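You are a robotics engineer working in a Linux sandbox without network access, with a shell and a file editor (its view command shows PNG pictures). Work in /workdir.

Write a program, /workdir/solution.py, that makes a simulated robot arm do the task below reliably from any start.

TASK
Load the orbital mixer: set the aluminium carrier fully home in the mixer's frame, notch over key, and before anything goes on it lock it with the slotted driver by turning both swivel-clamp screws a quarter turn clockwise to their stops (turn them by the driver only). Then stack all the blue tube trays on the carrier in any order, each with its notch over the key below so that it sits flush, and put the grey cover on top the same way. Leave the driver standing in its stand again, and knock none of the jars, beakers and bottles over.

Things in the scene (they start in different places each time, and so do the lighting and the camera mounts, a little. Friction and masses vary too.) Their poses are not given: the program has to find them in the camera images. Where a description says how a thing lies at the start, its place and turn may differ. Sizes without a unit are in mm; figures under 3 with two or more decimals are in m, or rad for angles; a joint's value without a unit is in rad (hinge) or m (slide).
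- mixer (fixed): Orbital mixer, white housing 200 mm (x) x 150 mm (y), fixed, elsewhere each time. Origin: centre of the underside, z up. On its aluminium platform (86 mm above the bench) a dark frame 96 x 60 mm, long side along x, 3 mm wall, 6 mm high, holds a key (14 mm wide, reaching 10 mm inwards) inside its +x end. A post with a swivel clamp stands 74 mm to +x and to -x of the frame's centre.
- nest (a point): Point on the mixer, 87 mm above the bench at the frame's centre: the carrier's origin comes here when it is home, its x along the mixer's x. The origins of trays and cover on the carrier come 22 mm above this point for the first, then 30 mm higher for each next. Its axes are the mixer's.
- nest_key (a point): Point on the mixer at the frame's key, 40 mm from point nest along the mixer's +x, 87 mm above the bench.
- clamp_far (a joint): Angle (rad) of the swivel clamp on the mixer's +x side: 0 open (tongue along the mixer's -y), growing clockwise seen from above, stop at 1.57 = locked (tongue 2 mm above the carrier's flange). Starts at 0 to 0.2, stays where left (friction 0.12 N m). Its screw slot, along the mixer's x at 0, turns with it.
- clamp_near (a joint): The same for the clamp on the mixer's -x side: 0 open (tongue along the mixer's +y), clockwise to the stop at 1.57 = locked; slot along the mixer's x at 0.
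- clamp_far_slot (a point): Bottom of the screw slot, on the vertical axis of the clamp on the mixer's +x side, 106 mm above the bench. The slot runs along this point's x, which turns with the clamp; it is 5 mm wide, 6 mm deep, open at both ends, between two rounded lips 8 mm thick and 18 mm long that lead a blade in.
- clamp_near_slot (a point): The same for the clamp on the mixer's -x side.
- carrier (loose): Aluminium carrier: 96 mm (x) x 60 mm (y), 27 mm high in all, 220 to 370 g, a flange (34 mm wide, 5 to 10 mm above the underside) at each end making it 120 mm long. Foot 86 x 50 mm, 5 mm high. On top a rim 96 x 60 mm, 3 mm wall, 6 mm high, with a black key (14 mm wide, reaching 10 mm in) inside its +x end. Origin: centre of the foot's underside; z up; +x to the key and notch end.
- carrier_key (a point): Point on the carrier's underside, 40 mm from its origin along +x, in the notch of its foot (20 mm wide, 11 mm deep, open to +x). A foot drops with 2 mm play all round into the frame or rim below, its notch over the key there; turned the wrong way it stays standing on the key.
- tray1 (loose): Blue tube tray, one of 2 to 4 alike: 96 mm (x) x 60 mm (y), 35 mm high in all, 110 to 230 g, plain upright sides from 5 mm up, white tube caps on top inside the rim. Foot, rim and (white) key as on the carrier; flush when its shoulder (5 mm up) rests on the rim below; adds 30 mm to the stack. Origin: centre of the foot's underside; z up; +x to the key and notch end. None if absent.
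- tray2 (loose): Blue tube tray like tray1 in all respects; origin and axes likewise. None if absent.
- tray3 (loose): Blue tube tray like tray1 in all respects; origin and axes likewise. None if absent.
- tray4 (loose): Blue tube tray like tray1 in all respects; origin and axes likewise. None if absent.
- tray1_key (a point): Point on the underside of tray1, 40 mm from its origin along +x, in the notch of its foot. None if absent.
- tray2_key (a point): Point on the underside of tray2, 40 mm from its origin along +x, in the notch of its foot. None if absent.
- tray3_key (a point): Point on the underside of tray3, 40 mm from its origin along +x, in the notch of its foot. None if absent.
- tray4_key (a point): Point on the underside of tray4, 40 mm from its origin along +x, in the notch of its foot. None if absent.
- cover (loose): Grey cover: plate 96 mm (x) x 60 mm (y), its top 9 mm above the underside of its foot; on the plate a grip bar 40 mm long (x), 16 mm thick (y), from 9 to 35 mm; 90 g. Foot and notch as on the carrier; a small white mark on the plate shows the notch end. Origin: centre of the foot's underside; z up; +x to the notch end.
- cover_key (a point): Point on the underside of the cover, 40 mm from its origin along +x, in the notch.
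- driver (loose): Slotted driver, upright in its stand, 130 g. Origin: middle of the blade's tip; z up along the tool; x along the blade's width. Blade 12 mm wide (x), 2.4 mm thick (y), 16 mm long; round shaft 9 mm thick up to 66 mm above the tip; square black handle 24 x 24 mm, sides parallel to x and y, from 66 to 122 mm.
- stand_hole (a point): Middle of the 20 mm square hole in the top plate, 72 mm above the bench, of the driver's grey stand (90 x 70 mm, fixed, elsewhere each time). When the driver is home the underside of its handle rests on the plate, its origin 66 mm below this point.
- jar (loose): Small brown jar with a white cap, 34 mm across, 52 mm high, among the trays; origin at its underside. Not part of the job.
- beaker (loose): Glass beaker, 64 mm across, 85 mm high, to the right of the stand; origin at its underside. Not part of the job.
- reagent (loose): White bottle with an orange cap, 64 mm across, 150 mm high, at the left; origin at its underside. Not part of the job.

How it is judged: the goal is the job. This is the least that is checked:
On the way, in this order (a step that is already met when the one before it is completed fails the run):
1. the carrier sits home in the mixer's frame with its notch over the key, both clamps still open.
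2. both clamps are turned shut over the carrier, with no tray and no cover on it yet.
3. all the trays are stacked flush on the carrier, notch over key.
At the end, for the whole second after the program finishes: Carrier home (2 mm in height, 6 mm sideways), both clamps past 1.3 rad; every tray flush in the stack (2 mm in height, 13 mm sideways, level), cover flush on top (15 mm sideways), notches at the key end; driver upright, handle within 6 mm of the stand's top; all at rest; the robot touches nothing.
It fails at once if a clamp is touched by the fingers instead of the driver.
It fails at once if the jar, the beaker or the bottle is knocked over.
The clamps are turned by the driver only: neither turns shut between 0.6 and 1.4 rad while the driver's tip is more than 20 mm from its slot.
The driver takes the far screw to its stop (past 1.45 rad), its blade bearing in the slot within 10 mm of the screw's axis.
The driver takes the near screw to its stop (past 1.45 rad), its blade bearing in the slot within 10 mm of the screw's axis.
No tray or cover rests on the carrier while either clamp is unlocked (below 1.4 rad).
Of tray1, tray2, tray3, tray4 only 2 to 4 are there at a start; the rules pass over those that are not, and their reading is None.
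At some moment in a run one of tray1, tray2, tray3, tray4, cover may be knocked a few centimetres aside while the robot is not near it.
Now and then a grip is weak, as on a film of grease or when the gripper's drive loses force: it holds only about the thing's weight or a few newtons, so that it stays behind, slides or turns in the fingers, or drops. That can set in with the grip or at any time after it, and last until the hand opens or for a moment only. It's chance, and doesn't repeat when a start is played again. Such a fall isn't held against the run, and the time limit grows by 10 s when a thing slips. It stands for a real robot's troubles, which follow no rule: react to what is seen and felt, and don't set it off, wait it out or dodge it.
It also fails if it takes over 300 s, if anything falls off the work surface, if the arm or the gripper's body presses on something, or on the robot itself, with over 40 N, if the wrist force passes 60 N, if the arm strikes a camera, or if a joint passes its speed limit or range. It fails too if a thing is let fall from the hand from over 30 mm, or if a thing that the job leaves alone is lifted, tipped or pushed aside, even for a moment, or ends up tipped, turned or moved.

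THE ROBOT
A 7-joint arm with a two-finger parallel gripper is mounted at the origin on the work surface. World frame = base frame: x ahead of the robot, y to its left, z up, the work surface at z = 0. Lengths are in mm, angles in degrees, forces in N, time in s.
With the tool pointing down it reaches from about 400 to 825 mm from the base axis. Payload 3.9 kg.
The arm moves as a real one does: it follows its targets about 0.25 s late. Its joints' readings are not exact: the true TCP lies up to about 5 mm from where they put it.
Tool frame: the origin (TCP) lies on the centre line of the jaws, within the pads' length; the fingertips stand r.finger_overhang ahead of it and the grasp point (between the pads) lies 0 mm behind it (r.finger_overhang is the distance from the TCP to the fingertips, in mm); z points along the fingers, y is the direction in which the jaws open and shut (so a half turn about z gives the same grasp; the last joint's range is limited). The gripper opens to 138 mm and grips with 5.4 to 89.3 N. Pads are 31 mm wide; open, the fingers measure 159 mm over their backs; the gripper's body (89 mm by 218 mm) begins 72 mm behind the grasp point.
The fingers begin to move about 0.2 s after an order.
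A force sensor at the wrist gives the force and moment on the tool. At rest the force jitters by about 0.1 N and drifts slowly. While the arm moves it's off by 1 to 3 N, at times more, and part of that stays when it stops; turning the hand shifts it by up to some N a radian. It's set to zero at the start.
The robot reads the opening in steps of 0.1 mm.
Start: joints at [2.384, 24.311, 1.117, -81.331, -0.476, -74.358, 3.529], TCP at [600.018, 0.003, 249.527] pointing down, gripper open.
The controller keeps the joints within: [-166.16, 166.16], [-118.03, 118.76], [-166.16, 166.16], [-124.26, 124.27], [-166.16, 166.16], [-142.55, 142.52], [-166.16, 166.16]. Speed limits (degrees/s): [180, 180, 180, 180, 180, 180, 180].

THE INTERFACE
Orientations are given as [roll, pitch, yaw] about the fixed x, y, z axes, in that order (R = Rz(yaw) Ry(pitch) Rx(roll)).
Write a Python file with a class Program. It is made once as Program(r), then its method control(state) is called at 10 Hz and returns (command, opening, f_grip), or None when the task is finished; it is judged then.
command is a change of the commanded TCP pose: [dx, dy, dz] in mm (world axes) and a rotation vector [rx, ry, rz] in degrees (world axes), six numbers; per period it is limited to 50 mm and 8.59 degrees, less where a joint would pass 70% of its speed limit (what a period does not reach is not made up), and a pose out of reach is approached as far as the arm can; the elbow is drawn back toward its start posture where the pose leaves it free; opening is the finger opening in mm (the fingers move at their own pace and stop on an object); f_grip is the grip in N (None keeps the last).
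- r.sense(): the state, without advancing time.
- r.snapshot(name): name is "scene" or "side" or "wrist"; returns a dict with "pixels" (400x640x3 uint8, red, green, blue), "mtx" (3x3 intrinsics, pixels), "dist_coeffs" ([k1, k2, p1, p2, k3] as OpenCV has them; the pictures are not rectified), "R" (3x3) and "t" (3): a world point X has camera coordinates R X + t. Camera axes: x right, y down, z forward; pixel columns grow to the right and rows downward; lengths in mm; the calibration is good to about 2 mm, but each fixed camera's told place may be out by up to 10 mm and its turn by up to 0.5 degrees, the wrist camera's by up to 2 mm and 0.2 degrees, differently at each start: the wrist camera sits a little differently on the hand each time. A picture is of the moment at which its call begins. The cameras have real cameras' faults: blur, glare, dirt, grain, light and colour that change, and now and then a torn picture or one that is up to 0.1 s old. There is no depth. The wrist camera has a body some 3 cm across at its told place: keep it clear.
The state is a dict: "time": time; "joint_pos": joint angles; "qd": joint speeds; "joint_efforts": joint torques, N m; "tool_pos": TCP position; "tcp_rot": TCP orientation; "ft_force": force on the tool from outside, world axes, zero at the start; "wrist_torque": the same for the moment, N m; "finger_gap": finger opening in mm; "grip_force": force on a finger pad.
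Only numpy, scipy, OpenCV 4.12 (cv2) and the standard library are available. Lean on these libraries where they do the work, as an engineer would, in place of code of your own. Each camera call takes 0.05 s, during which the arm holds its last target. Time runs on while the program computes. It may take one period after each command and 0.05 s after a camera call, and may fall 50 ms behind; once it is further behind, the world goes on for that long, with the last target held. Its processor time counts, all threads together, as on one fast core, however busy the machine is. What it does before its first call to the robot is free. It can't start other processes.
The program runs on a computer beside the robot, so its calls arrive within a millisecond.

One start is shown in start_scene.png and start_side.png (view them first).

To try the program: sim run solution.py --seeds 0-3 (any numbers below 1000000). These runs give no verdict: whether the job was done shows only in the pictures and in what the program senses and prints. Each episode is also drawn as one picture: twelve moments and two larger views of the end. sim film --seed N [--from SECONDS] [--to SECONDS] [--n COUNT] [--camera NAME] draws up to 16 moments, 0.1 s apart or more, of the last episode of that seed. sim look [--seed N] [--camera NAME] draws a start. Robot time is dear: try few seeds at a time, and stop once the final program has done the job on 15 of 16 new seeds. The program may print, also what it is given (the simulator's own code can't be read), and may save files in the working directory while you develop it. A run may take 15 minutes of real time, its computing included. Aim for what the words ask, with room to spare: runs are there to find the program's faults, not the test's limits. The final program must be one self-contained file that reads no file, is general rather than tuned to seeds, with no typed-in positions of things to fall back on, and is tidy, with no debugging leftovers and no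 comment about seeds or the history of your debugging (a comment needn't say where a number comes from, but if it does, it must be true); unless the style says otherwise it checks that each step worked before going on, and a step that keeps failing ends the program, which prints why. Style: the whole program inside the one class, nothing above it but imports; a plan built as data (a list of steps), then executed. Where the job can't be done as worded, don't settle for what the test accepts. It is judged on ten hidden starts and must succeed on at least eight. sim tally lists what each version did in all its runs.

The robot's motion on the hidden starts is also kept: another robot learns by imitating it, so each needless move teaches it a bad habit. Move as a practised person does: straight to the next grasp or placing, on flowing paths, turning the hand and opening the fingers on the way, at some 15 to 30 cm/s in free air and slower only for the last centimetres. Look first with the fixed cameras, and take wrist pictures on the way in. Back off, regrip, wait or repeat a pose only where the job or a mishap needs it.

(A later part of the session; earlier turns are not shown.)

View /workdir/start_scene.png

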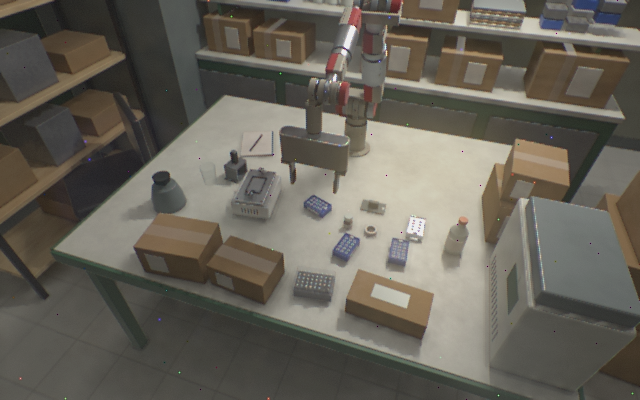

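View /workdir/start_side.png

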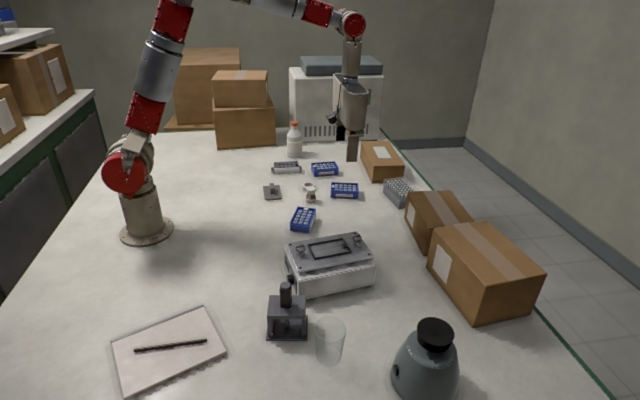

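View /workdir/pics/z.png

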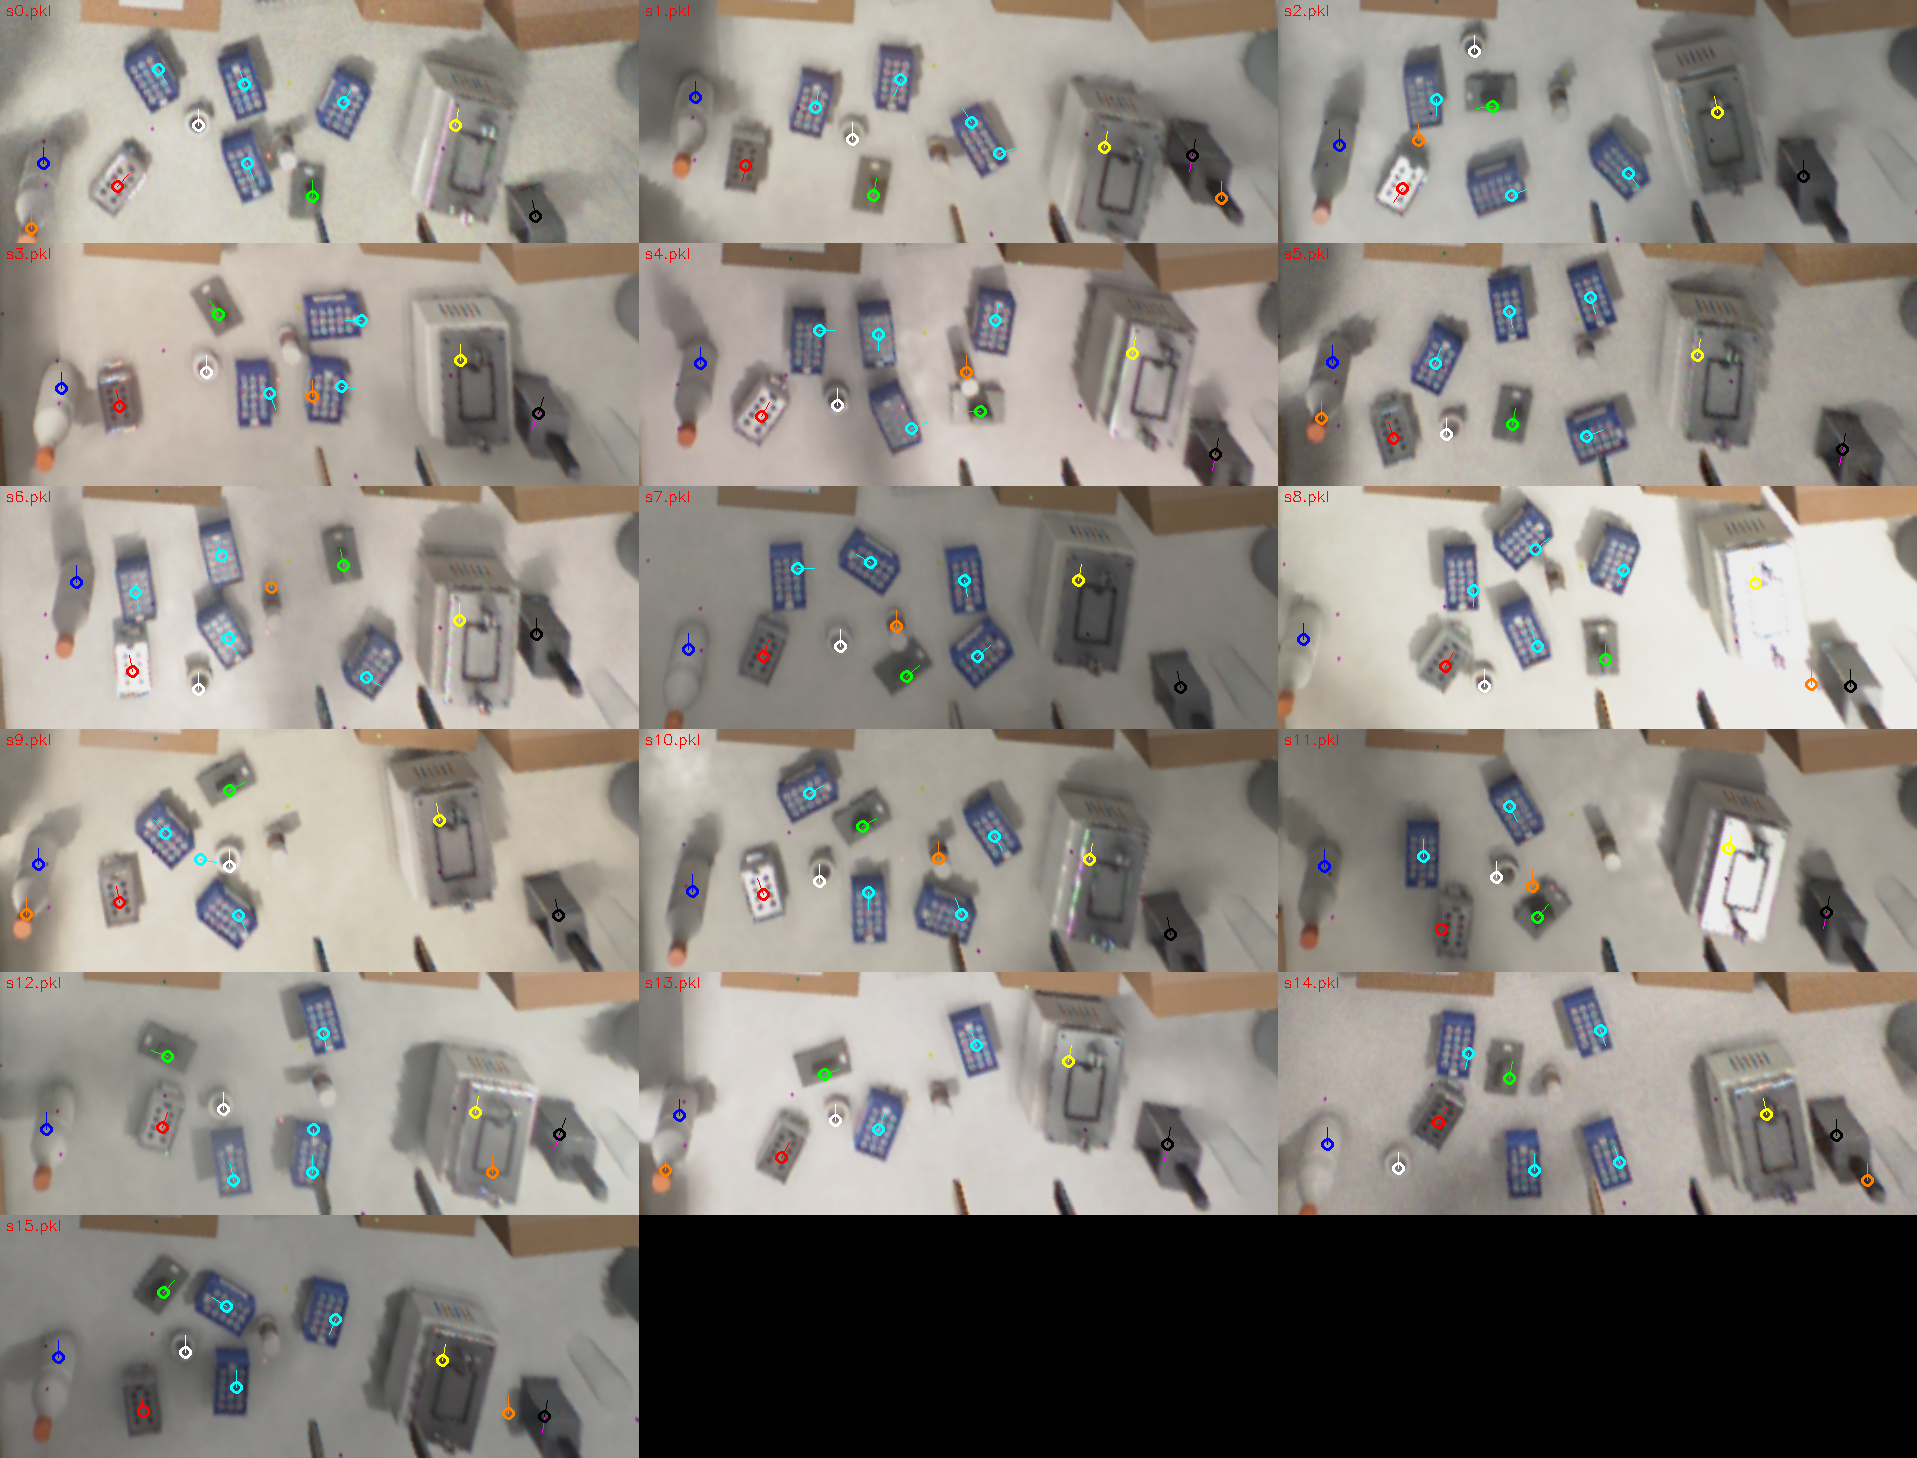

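```bash
cd /workdir; cat > dev/ed.py <<'E'
def sub(a,b,f='/workdir/solution.py'):
    s=open(f).read(); assert s.count(a)==1,(s.count(a),a); open(f,'w').write(s.replace(a,b))
def between(a,b,new,f='/workdir/solution.py'):
    s=open(f).read(); assert s.count(a)==1,(s.count(a),a); i=s.index(a); j=s.index(b,i); open(f,'w').write(s[:i]+new+s[j:])
E
cat > /tmp/e.py <<'E'
import sys; sys.path.insert(0,'/workdir/dev'); from ed import *
between('    def choose_grasp','    def pick(','''    def choose_grasp(self, part):
        """The clear grasp that needs least turning; `direct` says whether it also serves to seat the part.

        Where the gripper's body would not fit, the hand stands off-centre with its jaws wider, and
        closing them slides the part to the middle."""
        x, y, z, yaw = self.coords(part.pose)[:4]
        mixer, obstacles, options = self.coords(self.stack[0].pose), self.obstacles(part), []
        obstacles = obstacles[np.hypot(obstacles[:, 0] - x, obstacles[:, 1] - y) < 190]
        for offset, width, height in self.GRASPS[part.kind]:
            for shift in (0,) if offset or part.kind == "driver" else (0, -11, 11, -22, 22, -32, 32):
                centre = self.apply(self.pose(x, y, z, yaw), np.array([0, shift, height]))
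                opening = width + self.JAW_ROOM + 2 * abs(shift)
                swept = [(0, 0, 52, 30, -height)] if shift else []
                room = self.room(np.r_[centre, yaw + offset], self.hand_shapes(opening) + swept, obstacles)
                for turn in (offset, offset + 180):
                    final = self.reachable_yaw(mixer[3] + turn, mixer)
                    direct = abs(final - self.bearing(mixer)) < 160 and not (offset and part.kind == "carrier")
                    for hand_yaw in self.reachable_yaw(yaw + turn, centre) + np.array([-360, 0, 360]):
                        twist = abs(hand_yaw - self.bearing(centre))
                        cost = (abs(hand_yaw - self.goal[3]) + abs(final - hand_yaw) + 3 * max(twist - 160, 0)
                                + 400 * bool(offset) + 8 * abs(shift) + 600 * (not direct)
                                + 300 * max((6 if shift else 8) - room, 0) + 0.2 * np.hypot(x, y))
                        if twist < 186:
                            options.append(SimpleNamespace(
                                hand=np.r_[centre, hand_yaw, 0, 0], turn=turn, width=width, height=height,
                                opening=opening, room=room, direct=direct, cost=cost))
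        return min(options, key=lambda option: option.cost)

''')
s=open('/workdir/solution.py').read().replace('grasp.width + self.JAW_ROOM','grasp.opening'); open('/workdir/solution.py','w').write(s)
sub('''grasp.hand[2] + 65)
''','''grasp.hand[2] + 65)
        if np.linalg.norm(self.only("bottle").pose[:2, 3] - part.pose[:2, 3]) < 185:
            height = max(height, 200)  # high enough to see the bottle's cap
''')
sub('self.room(usual, width + self.JAW_ROOM, obstacles) > 20','self.room(usual, self.hand_shapes(width + self.JAW_ROOM), obstacles) > 20')
sub('self.room(self.holding(spot), self.width + self.JAW_ROOM, obstacles)','self.room(self.holding(spot), self.hand_shapes(self.width + self.JAW_ROOM), obstacles)')
between('    def room(','    # -------','''    def room(self, hand, shapes, points):
        """The level clearance of the hand in one pose."""
        return min(self.distances(hand[None], shape, points[points[:, 2] > hand[2] + shape[4] - 3]).min(initial=99)
                   for shape in shapes)

''')
sub('''"""The lowest safe TCP height for each of several hand poses."""''','''"""The lowest safe TCP height for each of several hand poses; the jar may stand anywhere."""''')
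sub('points[:, 2], 3).max(1) + 16','points[:, 2].clip(52), 52).max(1) + 16')
sub('"bottle": [(0, 64, 0, 150)]','"bottle": [(0, 70, 0, 150)]')
between('        plans = [(view, self.plan_pixels','    def relocate','''        blue = []
        for view in views:
            pixels = self.plan_pixels(view, *self.bench, 28)
            plan = -self.sample(self.tint(view), pixels) * self.sample(view.clear, pixels)
            blue.append(cv2.blur(cv2.morphologyEx(plan, cv2.MORPH_CLOSE, np.ones((7, 7))), (15, 15)))
        return np.array(blue)

    def find_trays(self, views):
        """Add the trays that lie on the bench and are not known yet."""
        blue, found = self.blueness(views), []
        self.note("blue", self.best_spot((blue.max(0), blue[0]))[1])
        if self.best_spot((blue.max(0), blue[0]))[1] > 0.1:
            score, yaw = self.bench_scores(views, "tray")
            while sum(t.kind == "tray" for t in self.things) < 4:
                pose, best = self.best_spot((score + blue.mean(0), yaw), apart=75)
                self.note("tray", best, *pose[:2, 3])
                if best < 0.35:
                    break
                found.append(self.add("tray", pose))
        return found

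''')
sub('score + self.blueness(views)','score + self.blueness(views).mean(0)')
sub('in the view that shows it bluest','in each view')
E
python3 /tmp/e.py; sed -i 's/g.turn,round(g.room)/g.turn,g.opening,round(g.room)/' dev/off.py; OMP_NUM_THREADS=1 python3 dev/off.py data/s{0..15}.pkl
cat > dev/run.py <<'E'
import sys,pickle,os,time,traceback,hashlib
sys.path.insert(0,'/workdir')
import numpy as np, solution
class Rec:
    def __init__(s,r): s.r=r; s.finger_overhang=r.finger_overhang; s.shots=[]; s.last=None
    def sense(s): s.last=s.r.sense(); return s.last
    def snapshot(s,n):
        st=s.r.sense(); c=s.r.snapshot(n); s.shots.append((n,st,c)); return c
class Program(solution.Program):
    def __init__(s,r):
        s.notes=[]; s.log=[]; super().__init__(Rec(r))
    def note(s,*v): s.notes.append((s.state['time'],len(s.r.shots)-1)+v)
    def control(s,st):
        t=time.process_time()
        try: c=super().control(st)
        except Exception: traceback.print_exc(file=sys.stdout); c=None
        s.log.append((st,s.target(),s.opening,time.process_time()-t,s.held.kind if s.held else None))
        if c is None or st['time']>290:
            i=0
            while True:
                try: f=open(f'/workdir/data/r{i}.pkl','xb'); break
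                except FileExistsError: i+=1
            pickle.dump(dict(notes=s.notes,log=s.log,shots=s.r.shots,mount=s.mount,things=[(t.kind,t.pose) for t in s.things]),f); f.close(); print('log',i,'t',round(st['time'],1)); return None
        return c
E
cat > dev/show.py <<'E'
import sys,pickle,numpy as np
d=pickle.load(open(f'data/r{sys.argv[1]}.pkl','rb')); t0,t1=(float(a) for a in sys.argv[2:4]); skip=sys.argv[4].split(',') if len(sys.argv)>4 else []
for n in d['notes']:
    if t0<=n[0]<=t1 and n[2] not in skip: print('%.2f #%d'%n[:2],*[('%.2f'%v if isinstance(v,(float,np.floating)) else v) for v in n[2:]])
E
```

View /workdir/pics/z.png

```text
data/s0.pkl 1.8 [0.21, 0.57, 0.53, 0.53, 0.52] carrier [432. 388.   0. -40.] bottle [474. 523.] 0 118 10
data/s1.pkl 1.6 [0.18, 0.64, 0.59, 0.56, 0.26] carrier [471. 409.   0. 170.] bottle [594. 499.] 0 74 26
data/s2.pkl 1.7 [0.24, 0.5, 0.47, 0.38, 0.29] carrier [429. 376.   0. 150.] bottle [507. 490.] 180 118 16
data/s3.pkl 1.8 [0.19, 0.53, 0.48, 0.46, 0.23] carrier [474. 385.   0.  10.] bottle [507. 490.] 270 110 18
data/s4.pkl 1.9 [0.17, 0.65, 0.52, 0.51, 0.49] carrier [456. 379.   0. -30.] bottle [552. 490.] 0 96 11
data/s5.pkl 1.9 [0.23, 0.54, 0.52, 0.51, 0.49] carrier [417. 391.   0.  20.] bottle [555. 502.] 0 74 22
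data/s6.pkl 1.7 [0.21, 0.52, 0.51, 0.49, 0.49] carrier [435. 361.   0.  10.] bottle [597. 463.] 0 74 51
data/s7.pkl 1.7 [0.22, 0.71, 0.64, 0.64, 0.63] carrier [462. 376.   0. -20.] bottle [474. 511.] 0 118 9
data/s8.pkl 1.6 [0.2, 0.47, 0.44, 0.43, 0.41] carrier [444. 298.   0. -30.] bottle [492. 556.] 0 74 8
data/s9.pkl 1.6 [0.19, 0.56, 0.53, 0.29] carrier [456. 385.   0.  10.] bottle [525. 532.] 0 74 19
data/s10.pkl 1.5 [0.19, 0.54, 0.53, 0.52, 0.47] carrier [471. 376.   0.  20.] bottle [477. 505.] 270 110 40
data/s11.pkl 1.5 [0.25, 0.52, 0.5, 0.29] carrier [408. 304.   0.   0.] bottle [522. 517.] 0 74 68
data/s12.pkl 1.6 [0.24, 0.47, 0.47, 0.46, 0.27] carrier [489. 307.   0. -20.] bottle [486. 517.] 0 74 46
data/s13.pkl 1.5 [0.18, 0.66, 0.6, 0.28] carrier [435. 343.   0. -30.] bottle [510. 529.] 0 74 55
data/s14.pkl 1.6 [0.23, 0.52, 0.49, 0.46, 0.43] carrier [498. 310.   0. -30.] bottle [459. 511.] 0 74 63
data/s15.pkl 1.8 [0.21, 0.53, 0.53, 0.48, 0.3] carrier [414. 340.   0.  10.] bottle [513. 496.] 0 74 50
```

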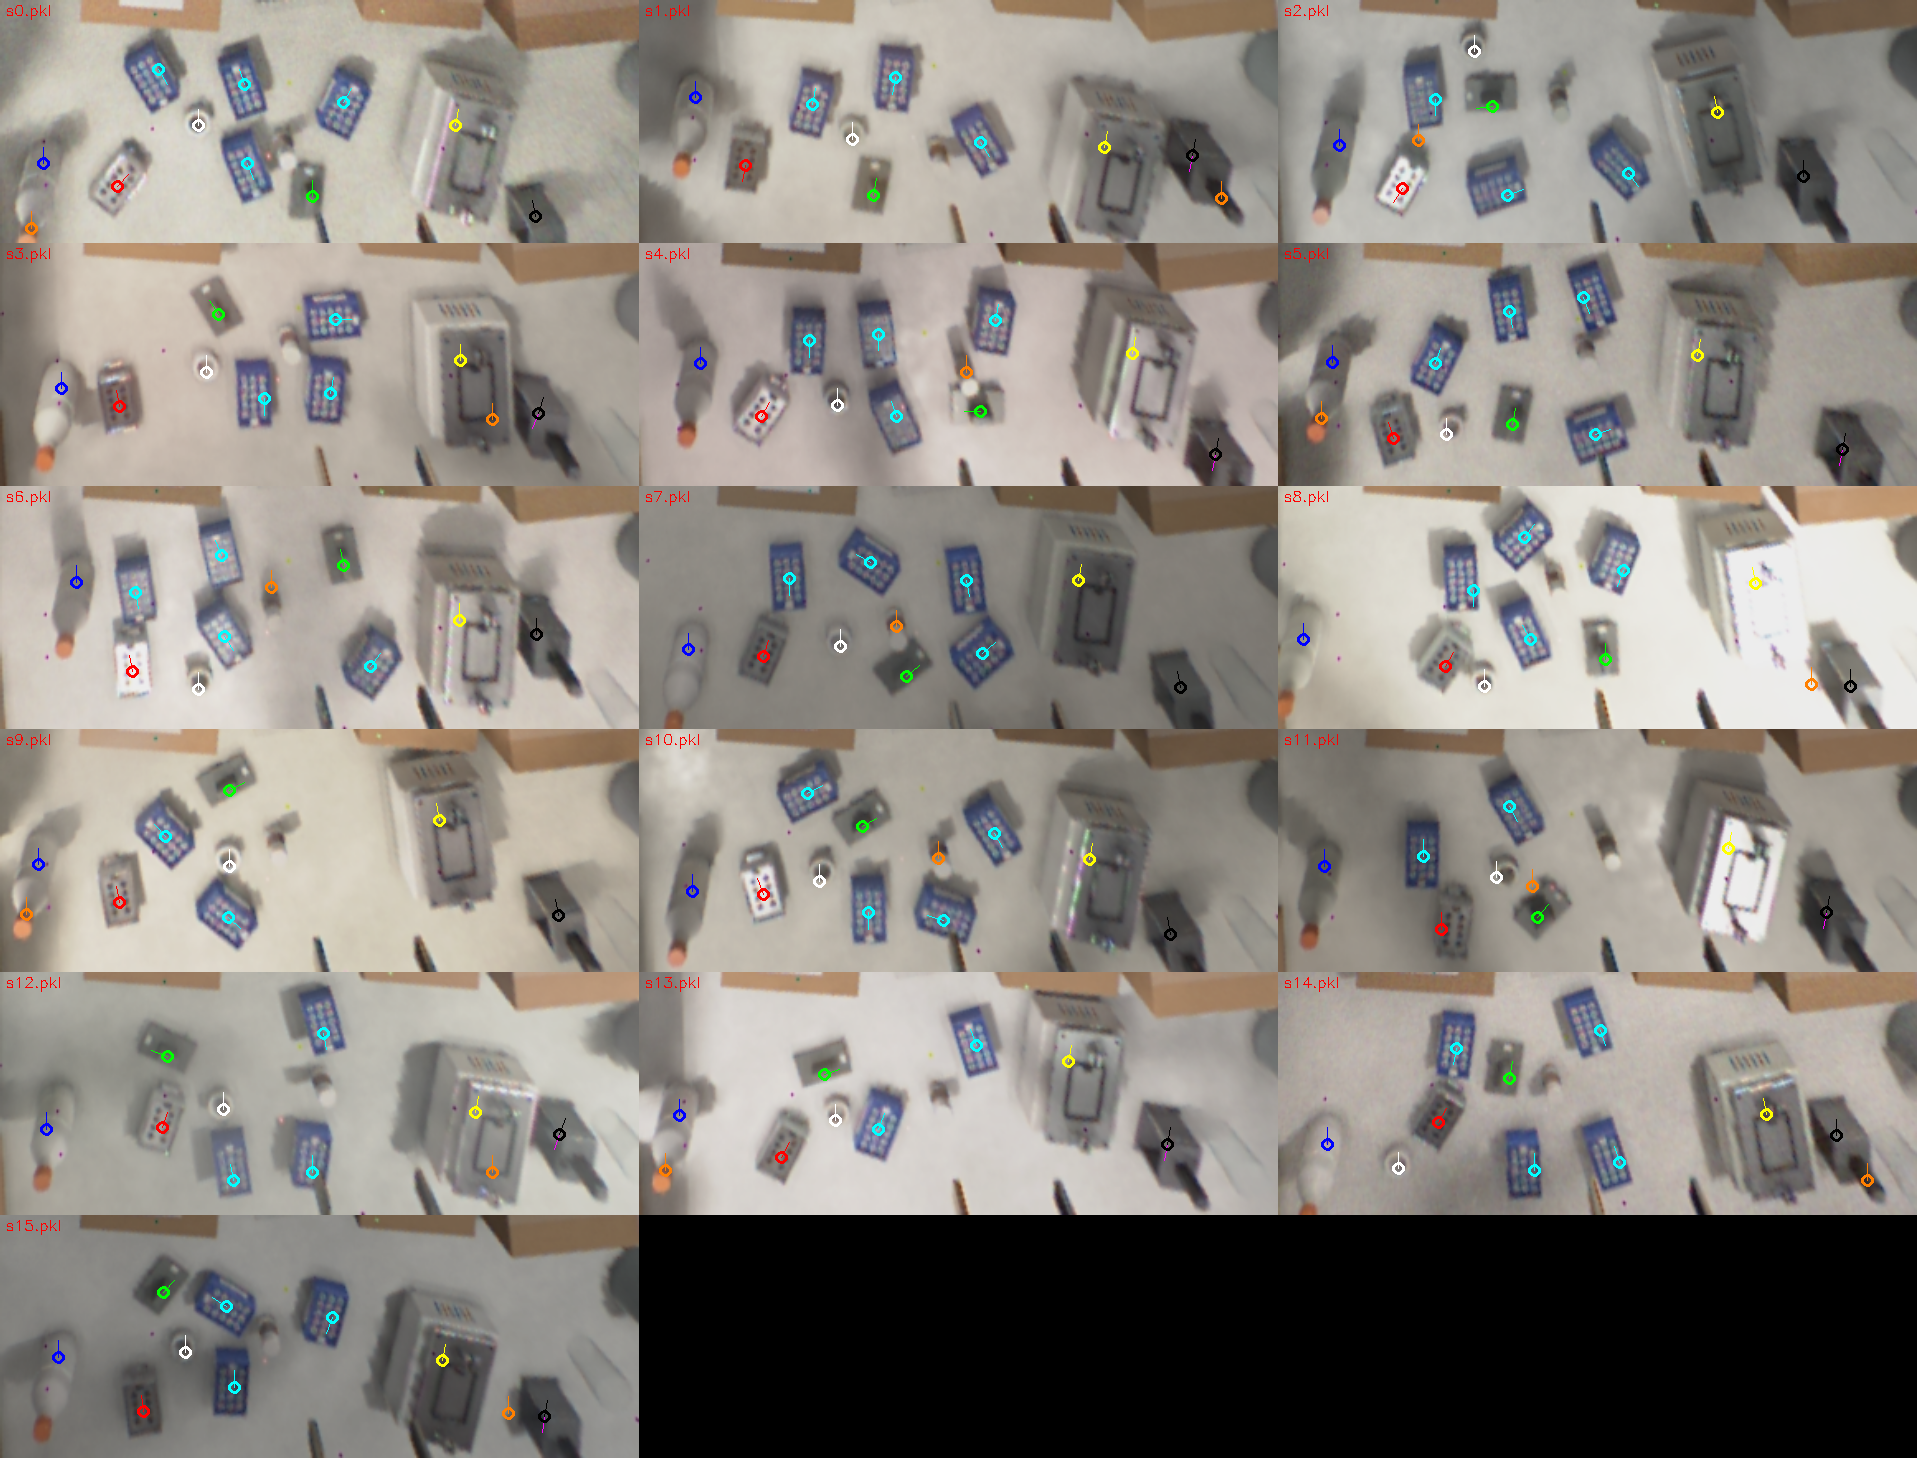

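```bash
cd /workdir; time sim run dev/run.py --seeds 5; python3 dev/show.py 0 0 30
```

```text
seed 5: stopped at 120.25 s: the program stopped with an error, or used up its computing time (120.25 s, 2.2 s of it while the program computed)
  peaks (forces smoothed over 0.04 s; joint_speed as a share of its limit): {'wrist_N': 18.21, 'joint_speed': 0.37}
  printed:
    Traceback (most recent call last):
      File "/workdir/dev/run.py", line 23, in control
        pickle.dump(dict(notes=s.notes,log=s.log,shots=s.r.shots,mount=s.mount,things=[(t.kind,t.pose) for t in s.things]),f); f.close(); print('log',i,'t',round(st['time'],1)); return None
        ~~~~~~~~~~~^^^^^^^^^^^^^^^^^^^^^^^^^^^^^^^^^^^^^^^^^^^^^^^^^^^^^^^^^^^^^^^^^^^^^^^^^^^^^^^^^^^^^^^^^^^^^^^^^^^^^^^^^^
    OSError: [Errno 27] File too large
    31.0 s, lock far: the arm does not reach its goal
    55.2 s, lock far: no stop was felt
    72.5 s, lock far: it stands 8.3 mm too high
    96.8 s, lock far: it stands 8.1 mm too high
    120.1 s, lock far: it stands 8.2 mm too high
    Stopped: 'lock far' failed 5 times
seed 5 drawn, picture: /workdir/pics/film_18_5.png
1 run

real	1m39.427s
user	0m0.025s
sys	0m0.007s
Traceback (most recent call last):
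  File "/workdir/dev/show.py", line 2, in <module>
    d=pickle.load(open(f'data/r{sys.argv[1]}.pkl','rb')); t0,t1=(float(a) for a in sys.argv[2:4]); skip=sys.argv[4].split(',') if len(sys.argv)>4 else []
_pickle.UnpicklingError: pickle data was truncated
```

```bash
cd /workdir; ls -la data/r0.pkl; df -h . | tail -1; cat > /tmp/s.py <<'E'
import pickle
u=pickle._Unpickler(open('data/r0.pkl','rb'))
try: u.load()
except Exception as e: print(e)
st=u.metastack+[u.stack]
top=[s for s in st if len(s) and isinstance(s[0],str) and s[0]=='notes'][0]
shots=[x for s in st for x in s if isinstance(x,tuple) and len(x)==3 and isinstance(x[0],str) and x[0] in('wrist','scene','side')]
print(len(shots)); pickle.dump(dict(notes=top[1],log=top[3],shots=shots),open('data/r0.pkl','wb'))
E
python3 /tmp/s.py; python3 dev/show.py 0 0 57
```

View /workdir/pics/film_18_5.png

```text
-rw-r--r-- 1 agent agent 67108864 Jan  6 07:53 data/r0.pkl
/dev/vda        252G  2.1G   80G   3% /

86
0.10 #2 mount 2.45 -0.71 -1.28
0.10 #8 blue 0.23
0.10 #8 tray 0.53 423.00 25.00
0.10 #8 tray 0.52 648.00 181.00
0.10 #8 tray 0.51 552.00 316.00
0.10 #8 tray 0.49 672.00 46.00
0.10 #8 found mixer 567.00 -161.00 0.00 -10.00
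0.10 #8 found tray 423.00 25.00 0.00 -70.00
0.10 #8 found tray 648.00 181.00 0.00 -170.00
0.10 #8 found tray 552.00 316.00 0.00 -20.00
0.10 #8 found tray 672.00 46.00 0.00 -160.00
0.10 #8 found stand 396.00 -425.00 0.00 170.00
0.10 #8 found bottle 555.00 502.00 0.00 0.00
0.10 #8 found driver 396.00 -425.00 6.00 -10.00
0.10 #8 found carrier 417.00 391.00 0.00 20.00
0.10 #8 found cover 441.00 175.00 0.00 -10.00
0.10 #8 found roll 636.00 1.00 0.00 0.00
0.10 #8 found jar 453.00 523.00 0.00 0.00
2.75 #9 sight mixer 0.87 0.29 568.53 -167.57 1.09 -6.02 0.09 0.22 0.37 0.07
3.00 #10 sight tray 0.86 82.10 649.83 191.34 0.58 -171.44 0.05 0.33 0.65 0.11
3.25 #11 sight tray 0.67 176.96 559.59 321.59 0.84 -26.69 0.49 0.51 0.90 0.13
3.50 #12 sight carrier 0.97 208.79 422.85 399.31 4.87 16.00 0.31 1.01 1.18 0.27
3.50 #12 sight tray 0.62 208.79 672.78 39.41 1.21 -160.50 0.07 0.14 0.61 0.16
3.75 #13 sight carrier 0.99 242.83 422.84 399.39 5.76 15.93 0.25 0.66 0.95 0.19
3.75 #13 sight cover 0.65 242.83 446.25 182.46 1.11 -11.17 0.16 0.15 0.20 0.30
4.00 #14 sight carrier 0.96 229.42 421.66 400.92 3.84 15.38 0.27 0.55 1.03 0.22
4.00 #14 sight tray 0.64 229.42 649.57 190.86 -0.35 -171.28 0.16 0.15 0.89 0.18
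4.25 #15 sight carrier 0.88 219.94 421.93 400.42 6.60 15.58 0.27 0.50 1.30 0.25
4.25 #15 sight tray 0.77 219.94 422.72 29.51 -0.59 -70.01 0.46 0.45 0.84 0.18
4.50 #16 sight carrier 0.78 182.61 420.83 401.50 4.19 16.07 0.27 0.27 1.24 0.22
4.50 #16 sight tray 0.78 182.61 558.97 320.84 -0.31 -26.35 0.10 0.06 0.61 0.12
4.65 #16 grasp carrier 421.93 400.92 24.87 15.93 0 32.24 421.93 400.92 4.87 15.93 0.00 0.00
6.65 #17 held 0.52 0.67 -0.35 -20.31 -0.33 -2.14 -0.00 59.77 45.00
6.65 #17 grip 59.77 0.67 -0.35 -20.31 -0.33 -2.14 -0.00
6.90 #18 held 0.53 0.67 -0.33 -20.39 -0.45 -2.13 0.00 59.77 44.99
7.15 #19 held 0.52 0.55 -0.30 -20.70 -0.57 -2.06 0.01 59.77 45.00
7.40 #20 held 0.58 0.15 -0.47 -22.33 -0.29 -2.23 -0.00 59.77 45.00
7.65 #21 held 0.51 0.39 -0.45 -22.31 -0.31 -2.78 -0.00 59.77 45.00
7.65 #21 sight cover 0.57 153.89 445.69 183.60 1.13 -13.33 0.12 0.25 0.20 0.39
7.90 #22 held 0.53 0.17 -0.37 -22.72 -0.42 -2.53 0.00 59.77 44.99
8.15 #23 held 0.50 -0.98 -0.18 -24.00 -0.53 -0.87 0.00 59.77 45.00
8.40 #24 held 0.56 -1.84 -0.31 -25.20 -0.27 0.44 -0.00 59.77 45.00
8.65 #25 held 0.56 -1.85 -0.30 -25.31 -0.23 0.40 -0.00 59.77 45.00
8.90 #26 held 0.53 -1.90 -0.38 -25.33 -0.14 0.44 0.00 59.77 45.00
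9.15 #27 held 0.51 -1.79 -0.76 -24.40 0.32 0.44 0.00 59.77 45.00
9.15 #27 sight mixer 0.63 236.65 568.94 -167.01 1.12 -5.71 0.08 0.24 0.33 0.10
9.40 #28 held 0.55 -1.75 -0.36 -25.08 0.05 -0.01 -0.00 59.77 45.00
9.40 #28 sight mixer 0.64 254.43 569.55 -166.00 2.76 -6.13 0.06 0.13 0.20 0.08
9.65 #29 held 0.56 -1.76 -0.09 -24.84 -0.35 0.23 -0.00 59.77 45.00
9.65 #29 sight mixer 0.69 246.96 569.31 -166.48 1.15 -6.09 0.07 0.13 0.30 0.10
9.65 #29 sight tray 0.60 246.96 673.94 38.77 0.03 -160.94 0.15 0.19 0.44 0.12
9.90 #30 held 0.55 -1.79 -0.26 -25.46 -0.08 0.03 0.00 59.77 45.00
10.15 #31 held 0.53 -1.79 -0.70 -24.49 0.38 0.36 -0.00 59.77 45.00
10.40 #32 held 0.52 -1.82 -0.80 -24.45 0.34 0.39 0.00 59.77 45.00
10.75 #32 feel 126.44 121.96 0.35 -0.08 -3.46
10.85 #32 feel 124.64 120.36 0.33 -0.06 -3.27
10.95 #32 feel 122.91 118.76 0.20 0.06 -3.30
11.05 #32 feel 121.13 117.16 0.48 -0.11 -3.22
11.15 #32 feel 119.47 115.56 0.35 -0.08 -3.85
11.25 #32 feel 117.81 113.96 0.25 -0.07 -3.42
11.35 #32 feel 116.18 112.36 0.49 -0.08 -3.65
11.45 #32 feel 114.56 110.76 0.03 0.07 -3.35
11.55 #32 feel 112.95 109.16 0.31 -0.24 -3.46
11.65 #32 feel 112.29 108.56 0.53 0.24 0.99
11.75 #33 held 0.52 -1.79 -0.32 -24.97 -0.00 0.09 -0.00 59.77 45.00
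11.75 #33 insert True -0.89 0.15 0.36 -1.78 -0.34 -25.05 0.02 -0.00 -0.00
12.10 #34 rest 0.57 568.73 -166.88 87.50 -6.66 0.11 0.05
12.10 #34 seated carrier 0.12 0.71 -0.59 -0.63 0.11 0.05
12.35 #35 sight platform 0.91 44.76 569.67 -166.75 1.47 -6.12 0.09 0.16 0.31 0.11
12.60 #36 sight platform 0.96 83.18 569.59 -166.82 1.58 -6.12 0.09 0.13 0.31 0.09
12.85 #37 sight platform 0.91 94.30 569.55 -166.89 1.72 -6.11 0.10 0.14 0.38 0.10
13.10 #38 sight platform 0.99 163.07 569.54 -167.09 2.23 -6.15 0.09 0.11 0.32 0.07
13.35 #39 sight platform 0.79 219.91 569.57 -168.00 2.57 -6.21 0.12 0.14 0.35 0.08
13.60 #40 sight platform 0.62 232.40 570.27 -169.33 4.37 -6.17 0.24 0.30 0.54 0.13
14.10 #42 sight stand 0.54 169.41 407.63 -417.52 1.58 169.46 0.12 0.09 0.20 0.27
14.35 #43 sight stand 0.56 54.54 408.02 -418.75 1.50 169.81 0.12 0.08 0.19 0.26
14.35 #43 sight driver 0.82 54.54 401.99 -416.13 7.50 64.55 0.08 0.11 0.20 0.79
14.60 #44 sight stand 0.60 23.95 407.30 -419.00 1.61 170.18 0.11 0.07 0.19 0.25
14.60 #44 sight driver 0.90 23.95 401.93 -416.08 7.59 65.00 0.10 0.12 0.20 1.00
14.75 #44 grasp driver 401.93 -416.08 104.59 -25.45 0 99.00 401.93 -416.08 7.59 -25.45 0.00 0.00
16.55 #45 held 0.53 -3.25 -0.12 -93.28 -0.00 2.37 -0.01 23.81 45.00
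16.55 #45 grip 23.81 1.50 -0.02 -94.18 -0.03 0.00 -0.00
16.80 #46 held 0.45 0.18 0.08 -92.08 0.01 0.93 0.00 23.81 45.00
17.05 #47 held 0.57 -0.38 -0.20 -94.29 -0.20 0.95 -0.01 23.81 45.00
17.30 #48 held 0.52 -0.37 -0.28 -94.43 -0.20 0.95 0.01 23.81 45.00
17.55 #49 held 0.66 -0.85 -0.35 -94.98 -0.20 1.03 0.00 23.81 45.00
17.80 #50 held 0.58 -0.65 -0.37 -94.50 -0.02 1.05 0.01 23.81 45.00
17.80 #50 sight platform 0.73 160.28 569.00 -170.10 2.59 -6.41 0.12 0.36 0.45 0.11
18.05 #51 held 0.58 -0.06 -0.38 -94.02 0.09 0.90 0.00 23.81 45.00
18.05 #51 sight platform 0.69 193.53 569.31 -168.74 3.61 -5.81 0.09 0.22 0.26 0.10
18.30 #52 held 0.58 0.06 -0.34 -93.99 0.04 0.83 -0.00 23.81 45.00
18.30 #52 sight platform 0.84 164.29 569.65 -168.32 2.94 -6.20 0.13 0.25 0.44 0.09
18.55 #53 held 0.58 -0.27 -0.36 -94.03 0.09 0.99 0.00 23.81 45.00
18.55 #53 sight platform 0.66 159.39 570.05 -167.64 2.64 -6.05 0.19 0.28 0.65 0.14
18.80 #54 held 0.60 0.27 -0.25 -94.21 0.12 0.68 0.00 23.81 45.00
18.80 #54 sight platform 0.86 155.10 569.39 -167.08 4.01 -6.28 0.13 0.29 0.84 0.15
19.05 #55 held 0.57 0.55 -0.31 -94.12 0.15 0.56 0.00 23.81 45.00
19.05 #55 sight platform 1.00 66.00 569.46 -166.73 2.93 -6.13 0.14 0.19 0.71 0.14
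19.30 #56 held 0.55 -0.26 -0.24 -94.92 0.06 0.73 0.00 23.81 45.00
19.30 #56 sight platform 1.00 19.61 569.20 -166.83 1.98 -6.06 0.16 0.19 0.78 0.14
19.55 #56 feel 215.98 212.23 0.88 0.03 -1.57
19.65 #56 feel 215.53 210.63 0.44 0.19 -1.58
19.75 #56 feel 214.91 209.03 0.72 -0.22 -0.88
19.85 #56 feel 212.83 207.43 0.18 0.09 -1.62
19.95 #56 feel 210.50 205.83 0.51 -0.47 -1.74
20.05 #56 feel 208.52 204.23 -0.02 -0.18 -1.53
20.15 #56 feel 206.70 202.63 0.19 -0.00 -1.49
20.25 #56 feel 204.97 201.03 0.30 -0.17 -1.43
20.35 #56 feel 204.67 199.43 0.36 -0.06 4.59
20.45 #57 held 0.62 0.69 -0.34 -93.96 0.02 0.53 -0.00 23.81 45.00
20.45 #57 insert True 3.40 0.60 -0.19 1.95 -0.30 -93.59 -0.00 0.00 0.00
22.60 #57 feel 208.66 205.77 0.14 -0.25 -1.32
22.70 #57 feel 208.79 204.17 0.12 -0.55 -1.38
22.80 #57 feel 208.77 202.57 -0.00 -0.19 -1.34
22.90 #57 feel 208.72 200.97 0.14 -0.17 -1.69
23.00 #57 feel 208.74 199.37 0.26 -0.29 -2.00
23.10 #57 feel 208.70 197.77 0.46 -0.72 -0.57
23.20 #57 feel 205.89 197.17 -0.12 -1.17 -1.32
23.30 #57 feel 204.67 197.17 -0.75 -1.29 4.64
23.40 #58 held 0.58 0.52 -0.39 -94.11 0.01 0.59 0.00 23.81 45.00
23.40 #58 insert True 3.50 2.53 -0.90 2.05 -0.41 -93.51 -0.01 0.00 0.00
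26.05 #58 feel 208.25 205.77 0.47 0.92 -1.31
26.15 #58 feel 208.21 204.17 0.95 2.13 -0.03
26.25 #58 feel 207.48 202.57 0.99 2.97 0.14
26.35 #58 feel 206.43 200.97 1.10 3.55 -0.85
26.45 #58 feel 205.50 199.37 1.46 4.08 -1.27
26.55 #58 feel 204.74 197.77 1.57 5.01 1.33
26.65 #58 feel 204.64 197.09 1.46 5.66 5.93
26.75 #59 held 0.62 0.09 -0.33 -94.07 0.09 0.76 0.00 23.81 45.07
26.75 #59 insert True 3.45 0.68 -0.55 1.97 -0.33 -93.57 0.05 0.00 -0.00
31.20 #60 held 0.63 0.10 -0.37 -94.59 0.08 0.65 0.00 23.81 45.00
31.20 #60 sight platform 0.94 6.30 569.17 -166.85 1.53 -5.99 0.18 0.23 0.76 0.15
31.45 #61 held 0.62 0.86 -0.42 -94.08 0.03 0.43 0.00 23.81 45.00
31.45 #61 sight platform 0.96 15.34 569.02 -166.83 1.35 -6.00 0.18 0.22 0.76 0.15
33.50 #61 feel 213.09 211.84 0.34 -0.18 -1.94
33.60 #61 feel 212.73 210.24 0.54 -0.05 -1.64
33.70 #61 feel 212.04 208.64 0.32 -0.20 -1.67
33.80 #61 feel 211.25 207.04 0.24 -0.65 -1.47
33.90 #61 feel 210.35 205.44 0.52 -0.14 -1.73
34.00 #61 feel 209.47 203.84 0.27 -0.09 -1.18
34.10 #61 feel 208.53 202.24 0.23 0.53 -1.44
34.20 #61 feel 207.55 200.64 0.35 0.10 -0.73
34.30 #61 feel 205.04 199.04 0.29 -0.02 -1.53
34.40 #61 feel 204.57 197.44 -0.80 0.75 8.56
34.50 #62 held 0.62 0.94 -0.34 -93.64 0.03 0.48 -0.00 23.81 45.00
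34.50 #62 insert True 3.66 0.59 -1.16 2.15 -0.35 -93.23 0.05 0.00 -0.00
37.05 #62 feel 208.12 205.67 -0.48 -2.45 -1.23
37.15 #62 feel 208.16 204.07 -0.38 -2.26 -1.58
37.25 #62 feel 208.19 202.47 -0.30 -2.24 -1.43
37.35 #62 feel 208.20 200.87 -0.68 -1.99 -1.09
37.45 #62 feel 208.24 199.27 -1.19 -2.39 -0.66
37.55 #62 feel 207.43 197.67 0.04 -3.25 0.02
37.65 #62 feel 205.15 196.81 -0.37 -2.38 -1.63
37.75 #62 feel 204.70 196.81 -0.09 -2.30 3.24
37.85 #63 held 0.66 0.79 -0.34 -93.53 0.12 0.58 -0.00 23.81 45.00
37.85 #63 insert True 3.81 0.37 -0.29 2.14 -0.31 -93.23 0.03 0.00 -0.00
40.20 #63 feel 208.15 205.80 0.42 0.01 -1.47
40.30 #63 feel 207.72 204.20 -0.01 -0.17 -1.51
40.40 #63 feel 207.07 202.60 0.02 -0.48 -1.20
40.50 #63 feel 206.24 201.00 0.53 0.08 -1.29
40.60 #63 feel 205.37 199.40 0.47 -0.07 -1.63
40.70 #63 feel 204.75 197.80 0.46 0.63 1.68
40.80 #63 feel 204.54 196.81 -0.78 2.07 10.16
40.90 #64 held 0.67 0.90 -0.32 -93.84 0.05 0.45 0.00 23.81 45.01
40.90 #64 insert True 3.39 0.83 -0.19 2.01 -0.29 -93.49 -0.01 0.00 -0.00
44.15 #64 feel 207.22 205.64 0.31 -0.38 -1.47
44.25 #64 feel 207.21 204.04 0.16 -0.27 -1.72
44.35 #64 feel 207.18 202.44 -0.05 -0.30 -1.27
44.45 #64 feel 206.39 200.84 -0.17 -0.16 -2.02
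44.55 #64 feel 205.60 199.24 0.25 -0.26 -0.98
44.65 #64 feel 204.65 197.64 -0.46 -0.20 4.98
44.75 #65 held 0.58 0.49 -0.30 -94.48 -0.01 0.49 -0.00 23.81 45.00
44.75 #65 insert True 3.03 4.67 0.15 1.80 -0.31 -93.92 -0.01 0.00 0.00
48.30 #65 feel 207.40 205.75 0.33 -0.34 -1.52
48.40 #65 feel 207.01 204.15 0.23 -0.30 -1.78
48.50 #65 feel 206.49 202.55 -0.20 -0.43 -1.59
48.60 #65 feel 205.90 200.95 -0.10 0.05 -1.39
48.70 #65 feel 205.27 199.35 0.33 -0.25 -1.41
48.80 #65 feel 204.72 197.75 0.41 0.00 2.31
48.90 #65 feel 204.54 197.49 -0.04 0.09 9.33
49.00 #66 held 0.62 0.47 -0.31 -94.11 0.04 0.57 0.00 23.81 45.00
49.00 #66 insert True 3.19 3.82 -1.15 1.87 -0.31 -93.73 0.01 0.00 0.00
50.25 #66 feel 207.10 205.64 0.12 -0.25 -1.53
50.35 #66 feel 206.88 204.04 0.20 -0.03 -1.52
50.45 #66 feel 206.43 202.44 0.12 -0.01 -1.88
50.55 #66 feel 205.87 200.84 0.55 -0.15 -1.71
50.65 #66 feel 205.24 199.24 -0.05 0.05 -1.52
50.75 #66 feel 204.70 197.64 0.38 0.05 2.56
50.85 #66 feel 204.53 197.30 -0.09 -0.15 9.36
50.95 #67 held 0.53 -0.08 -0.31 -94.59 0.02 0.72 0.00 23.81 45.00
50.95 #67 insert True 2.67 3.10 -1.39 1.63 -0.35 -94.23 -0.07 0.00 0.00
51.30 #67 turn 0.02 -0.00 0.96 -0.16 -0.40 23.81
51.40 #67 turn 0.58 0.01 0.59 -0.22 -1.61 23.81
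51.50 #67 turn 2.08 0.02 0.28 0.09 -4.64 23.81
51.60 #67 turn 5.43 0.00 -0.33 0.21 -6.26 23.81
51.70 #67 turn 10.20 -0.00 -0.55 0.11 -6.49 23.81
51.80 #67 turn 15.62 -0.00 -1.22 0.16 -6.98 23.81
51.90 #67 turn 21.28 0.07 -0.73 0.55 -7.05 23.81
52.00 #67 turn 27.10 0.11 -0.67 0.27 -6.07 23.81
52.10 #67 turn 33.03 0.09 -0.73 -0.29 -5.54 23.81
52.20 #67 turn 39.00 0.12 -0.17 0.08 -6.28 23.81
52.30 #67 turn 44.98 0.09 0.11 0.38 -6.91 23.81
52.40 #67 turn 50.96 0.10 0.10 0.31 -5.94 23.81
52.50 #67 turn 56.95 0.10 -0.02 -0.41 -5.89 23.81
52.60 #67 turn 62.95 0.12 -0.55 -0.31 -6.85 23.81
52.70 #67 turn 68.92 0.11 0.33 -0.18 -6.84 23.81
52.80 #67 turn 74.62 0.09 0.25 -0.16 -5.94 23.81
52.90 #67 turn 79.51 0.10 0.31 -0.30 -5.95 23.81
53.00 #67 turn 83.33 0.08 0.24 -0.73 -6.76 23.81
53.10 #67 turn 86.13 0.07 0.86 -0.77 -6.12 23.81
53.20 #67 turn 88.15 0.07 0.91 -1.17 -6.38 23.81
53.30 #67 turn 89.92 0.07 1.30 -0.88 -6.46 23.81
53.40 #67 turn 91.35 0.08 1.58 -1.17 -5.06 23.81
53.50 #67 turn 92.45 0.08 0.80 -1.07 -2.62 23.81
53.60 #67 turn 93.47 0.06 0.02 -0.34 0.13 23.81
53.70 #67 turn 94.46 0.07 0.13 -0.56 1.83 23.81
53.80 #67 turn 95.44 0.08 0.37 -0.94 3.89 23.81
53.90 #67 turn 96.43 0.08 0.21 -0.97 4.93 23.81
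54.00 #67 turn 97.43 0.07 0.08 -1.04 3.52 23.81
54.10 #67 turn 98.43 0.08 0.07 -0.73 3.08 23.81
54.20 #67 turn 99.43 0.08 0.34 -0.60 2.13 23.81
54.30 #67 turn 100.43 0.10 -0.06 -1.14 1.42 23.81
54.40 #67 turn 101.43 0.09 0.23 -1.15 0.79 23.81
54.50 #67 turn 102.43 0.08 0.27 -1.08 0.26 23.81
54.60 #67 turn 103.44 0.08 0.07 -1.44 -0.92 23.81
54.70 #67 turn 104.45 0.08 -0.31 -1.41 -1.41 23.81
54.80 #67 turn 105.45 0.09 0.14 -1.00 -1.74 23.81
54.90 #67 turn 106.46 0.07 0.05 -1.28 -2.81 23.81
55.00 #67 turn 107.46 0.09 0.27 -1.30 -2.59 23.81
55.10 #67 turn 108.47 0.08 -0.10 -1.39 -3.31 23.81
55.20 #67 turn 109.47 0.07 0.37 -1.14 -2.97 23.81
55.40 #68 held 0.58 -0.28 -0.35 -94.32 -0.06 0.92 -0.00 23.81 45.00
55.40 #68 sight platform 0.94 32.10 569.76 -166.21 2.11 -6.02 0.11 0.09 0.26 0.07
55.40 #68 sight tray 0.86 32.10 424.80 32.11 -0.08 -70.03 0.61 0.16 0.68 0.12
55.65 #69 held 0.62 -0.63 -0.40 -94.33 -0.07 1.08 0.00 23.81 45.00
55.65 #69 sight platform 0.95 35.47 569.72 -166.25 2.03 -6.00 0.11 0.09 0.25 0.07
55.90 #70 held 0.58 0.10 -0.37 -94.20 -0.03 0.80 -0.00 23.81 45.00
55.90 #70 sight platform 0.96 30.53 569.80 -166.31 2.29 -6.01 0.11 0.09 0.27 0.07
56.15 #71 held 0.58 0.05 -0.44 -93.72 -0.02 0.92 -0.00 23.81 45.00
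56.15 #71 sight platform 0.95 123.37 569.73 -166.31 2.46 -6.02 0.12 0.10 0.30 0.07
56.40 #72 held 0.58 0.19 -0.37 -94.50 0.02 0.65 -0.00 23.81 45.00
56.40 #72 sight platform 0.94 209.66 569.80 -166.32 2.26 -6.03 0.13 0.10 0.30 0.08
56.65 #73 held 0.53 -0.52 -0.47 -94.70 0.16 0.92 0.00 23.81 45.00
56.65 #73 sight platform 0.84 237.69 569.62 -166.47 2.77 -5.97 0.18 0.12 0.36 0.09
56.90 #74 held 0.49 -0.01 -0.72 -93.42 0.08 0.98 0.00 23.81 45.00
56.90 #74 sight platform 0.90 234.31 569.27 -166.50 2.51 -5.86 0.17 0.11 0.36 0.10
```

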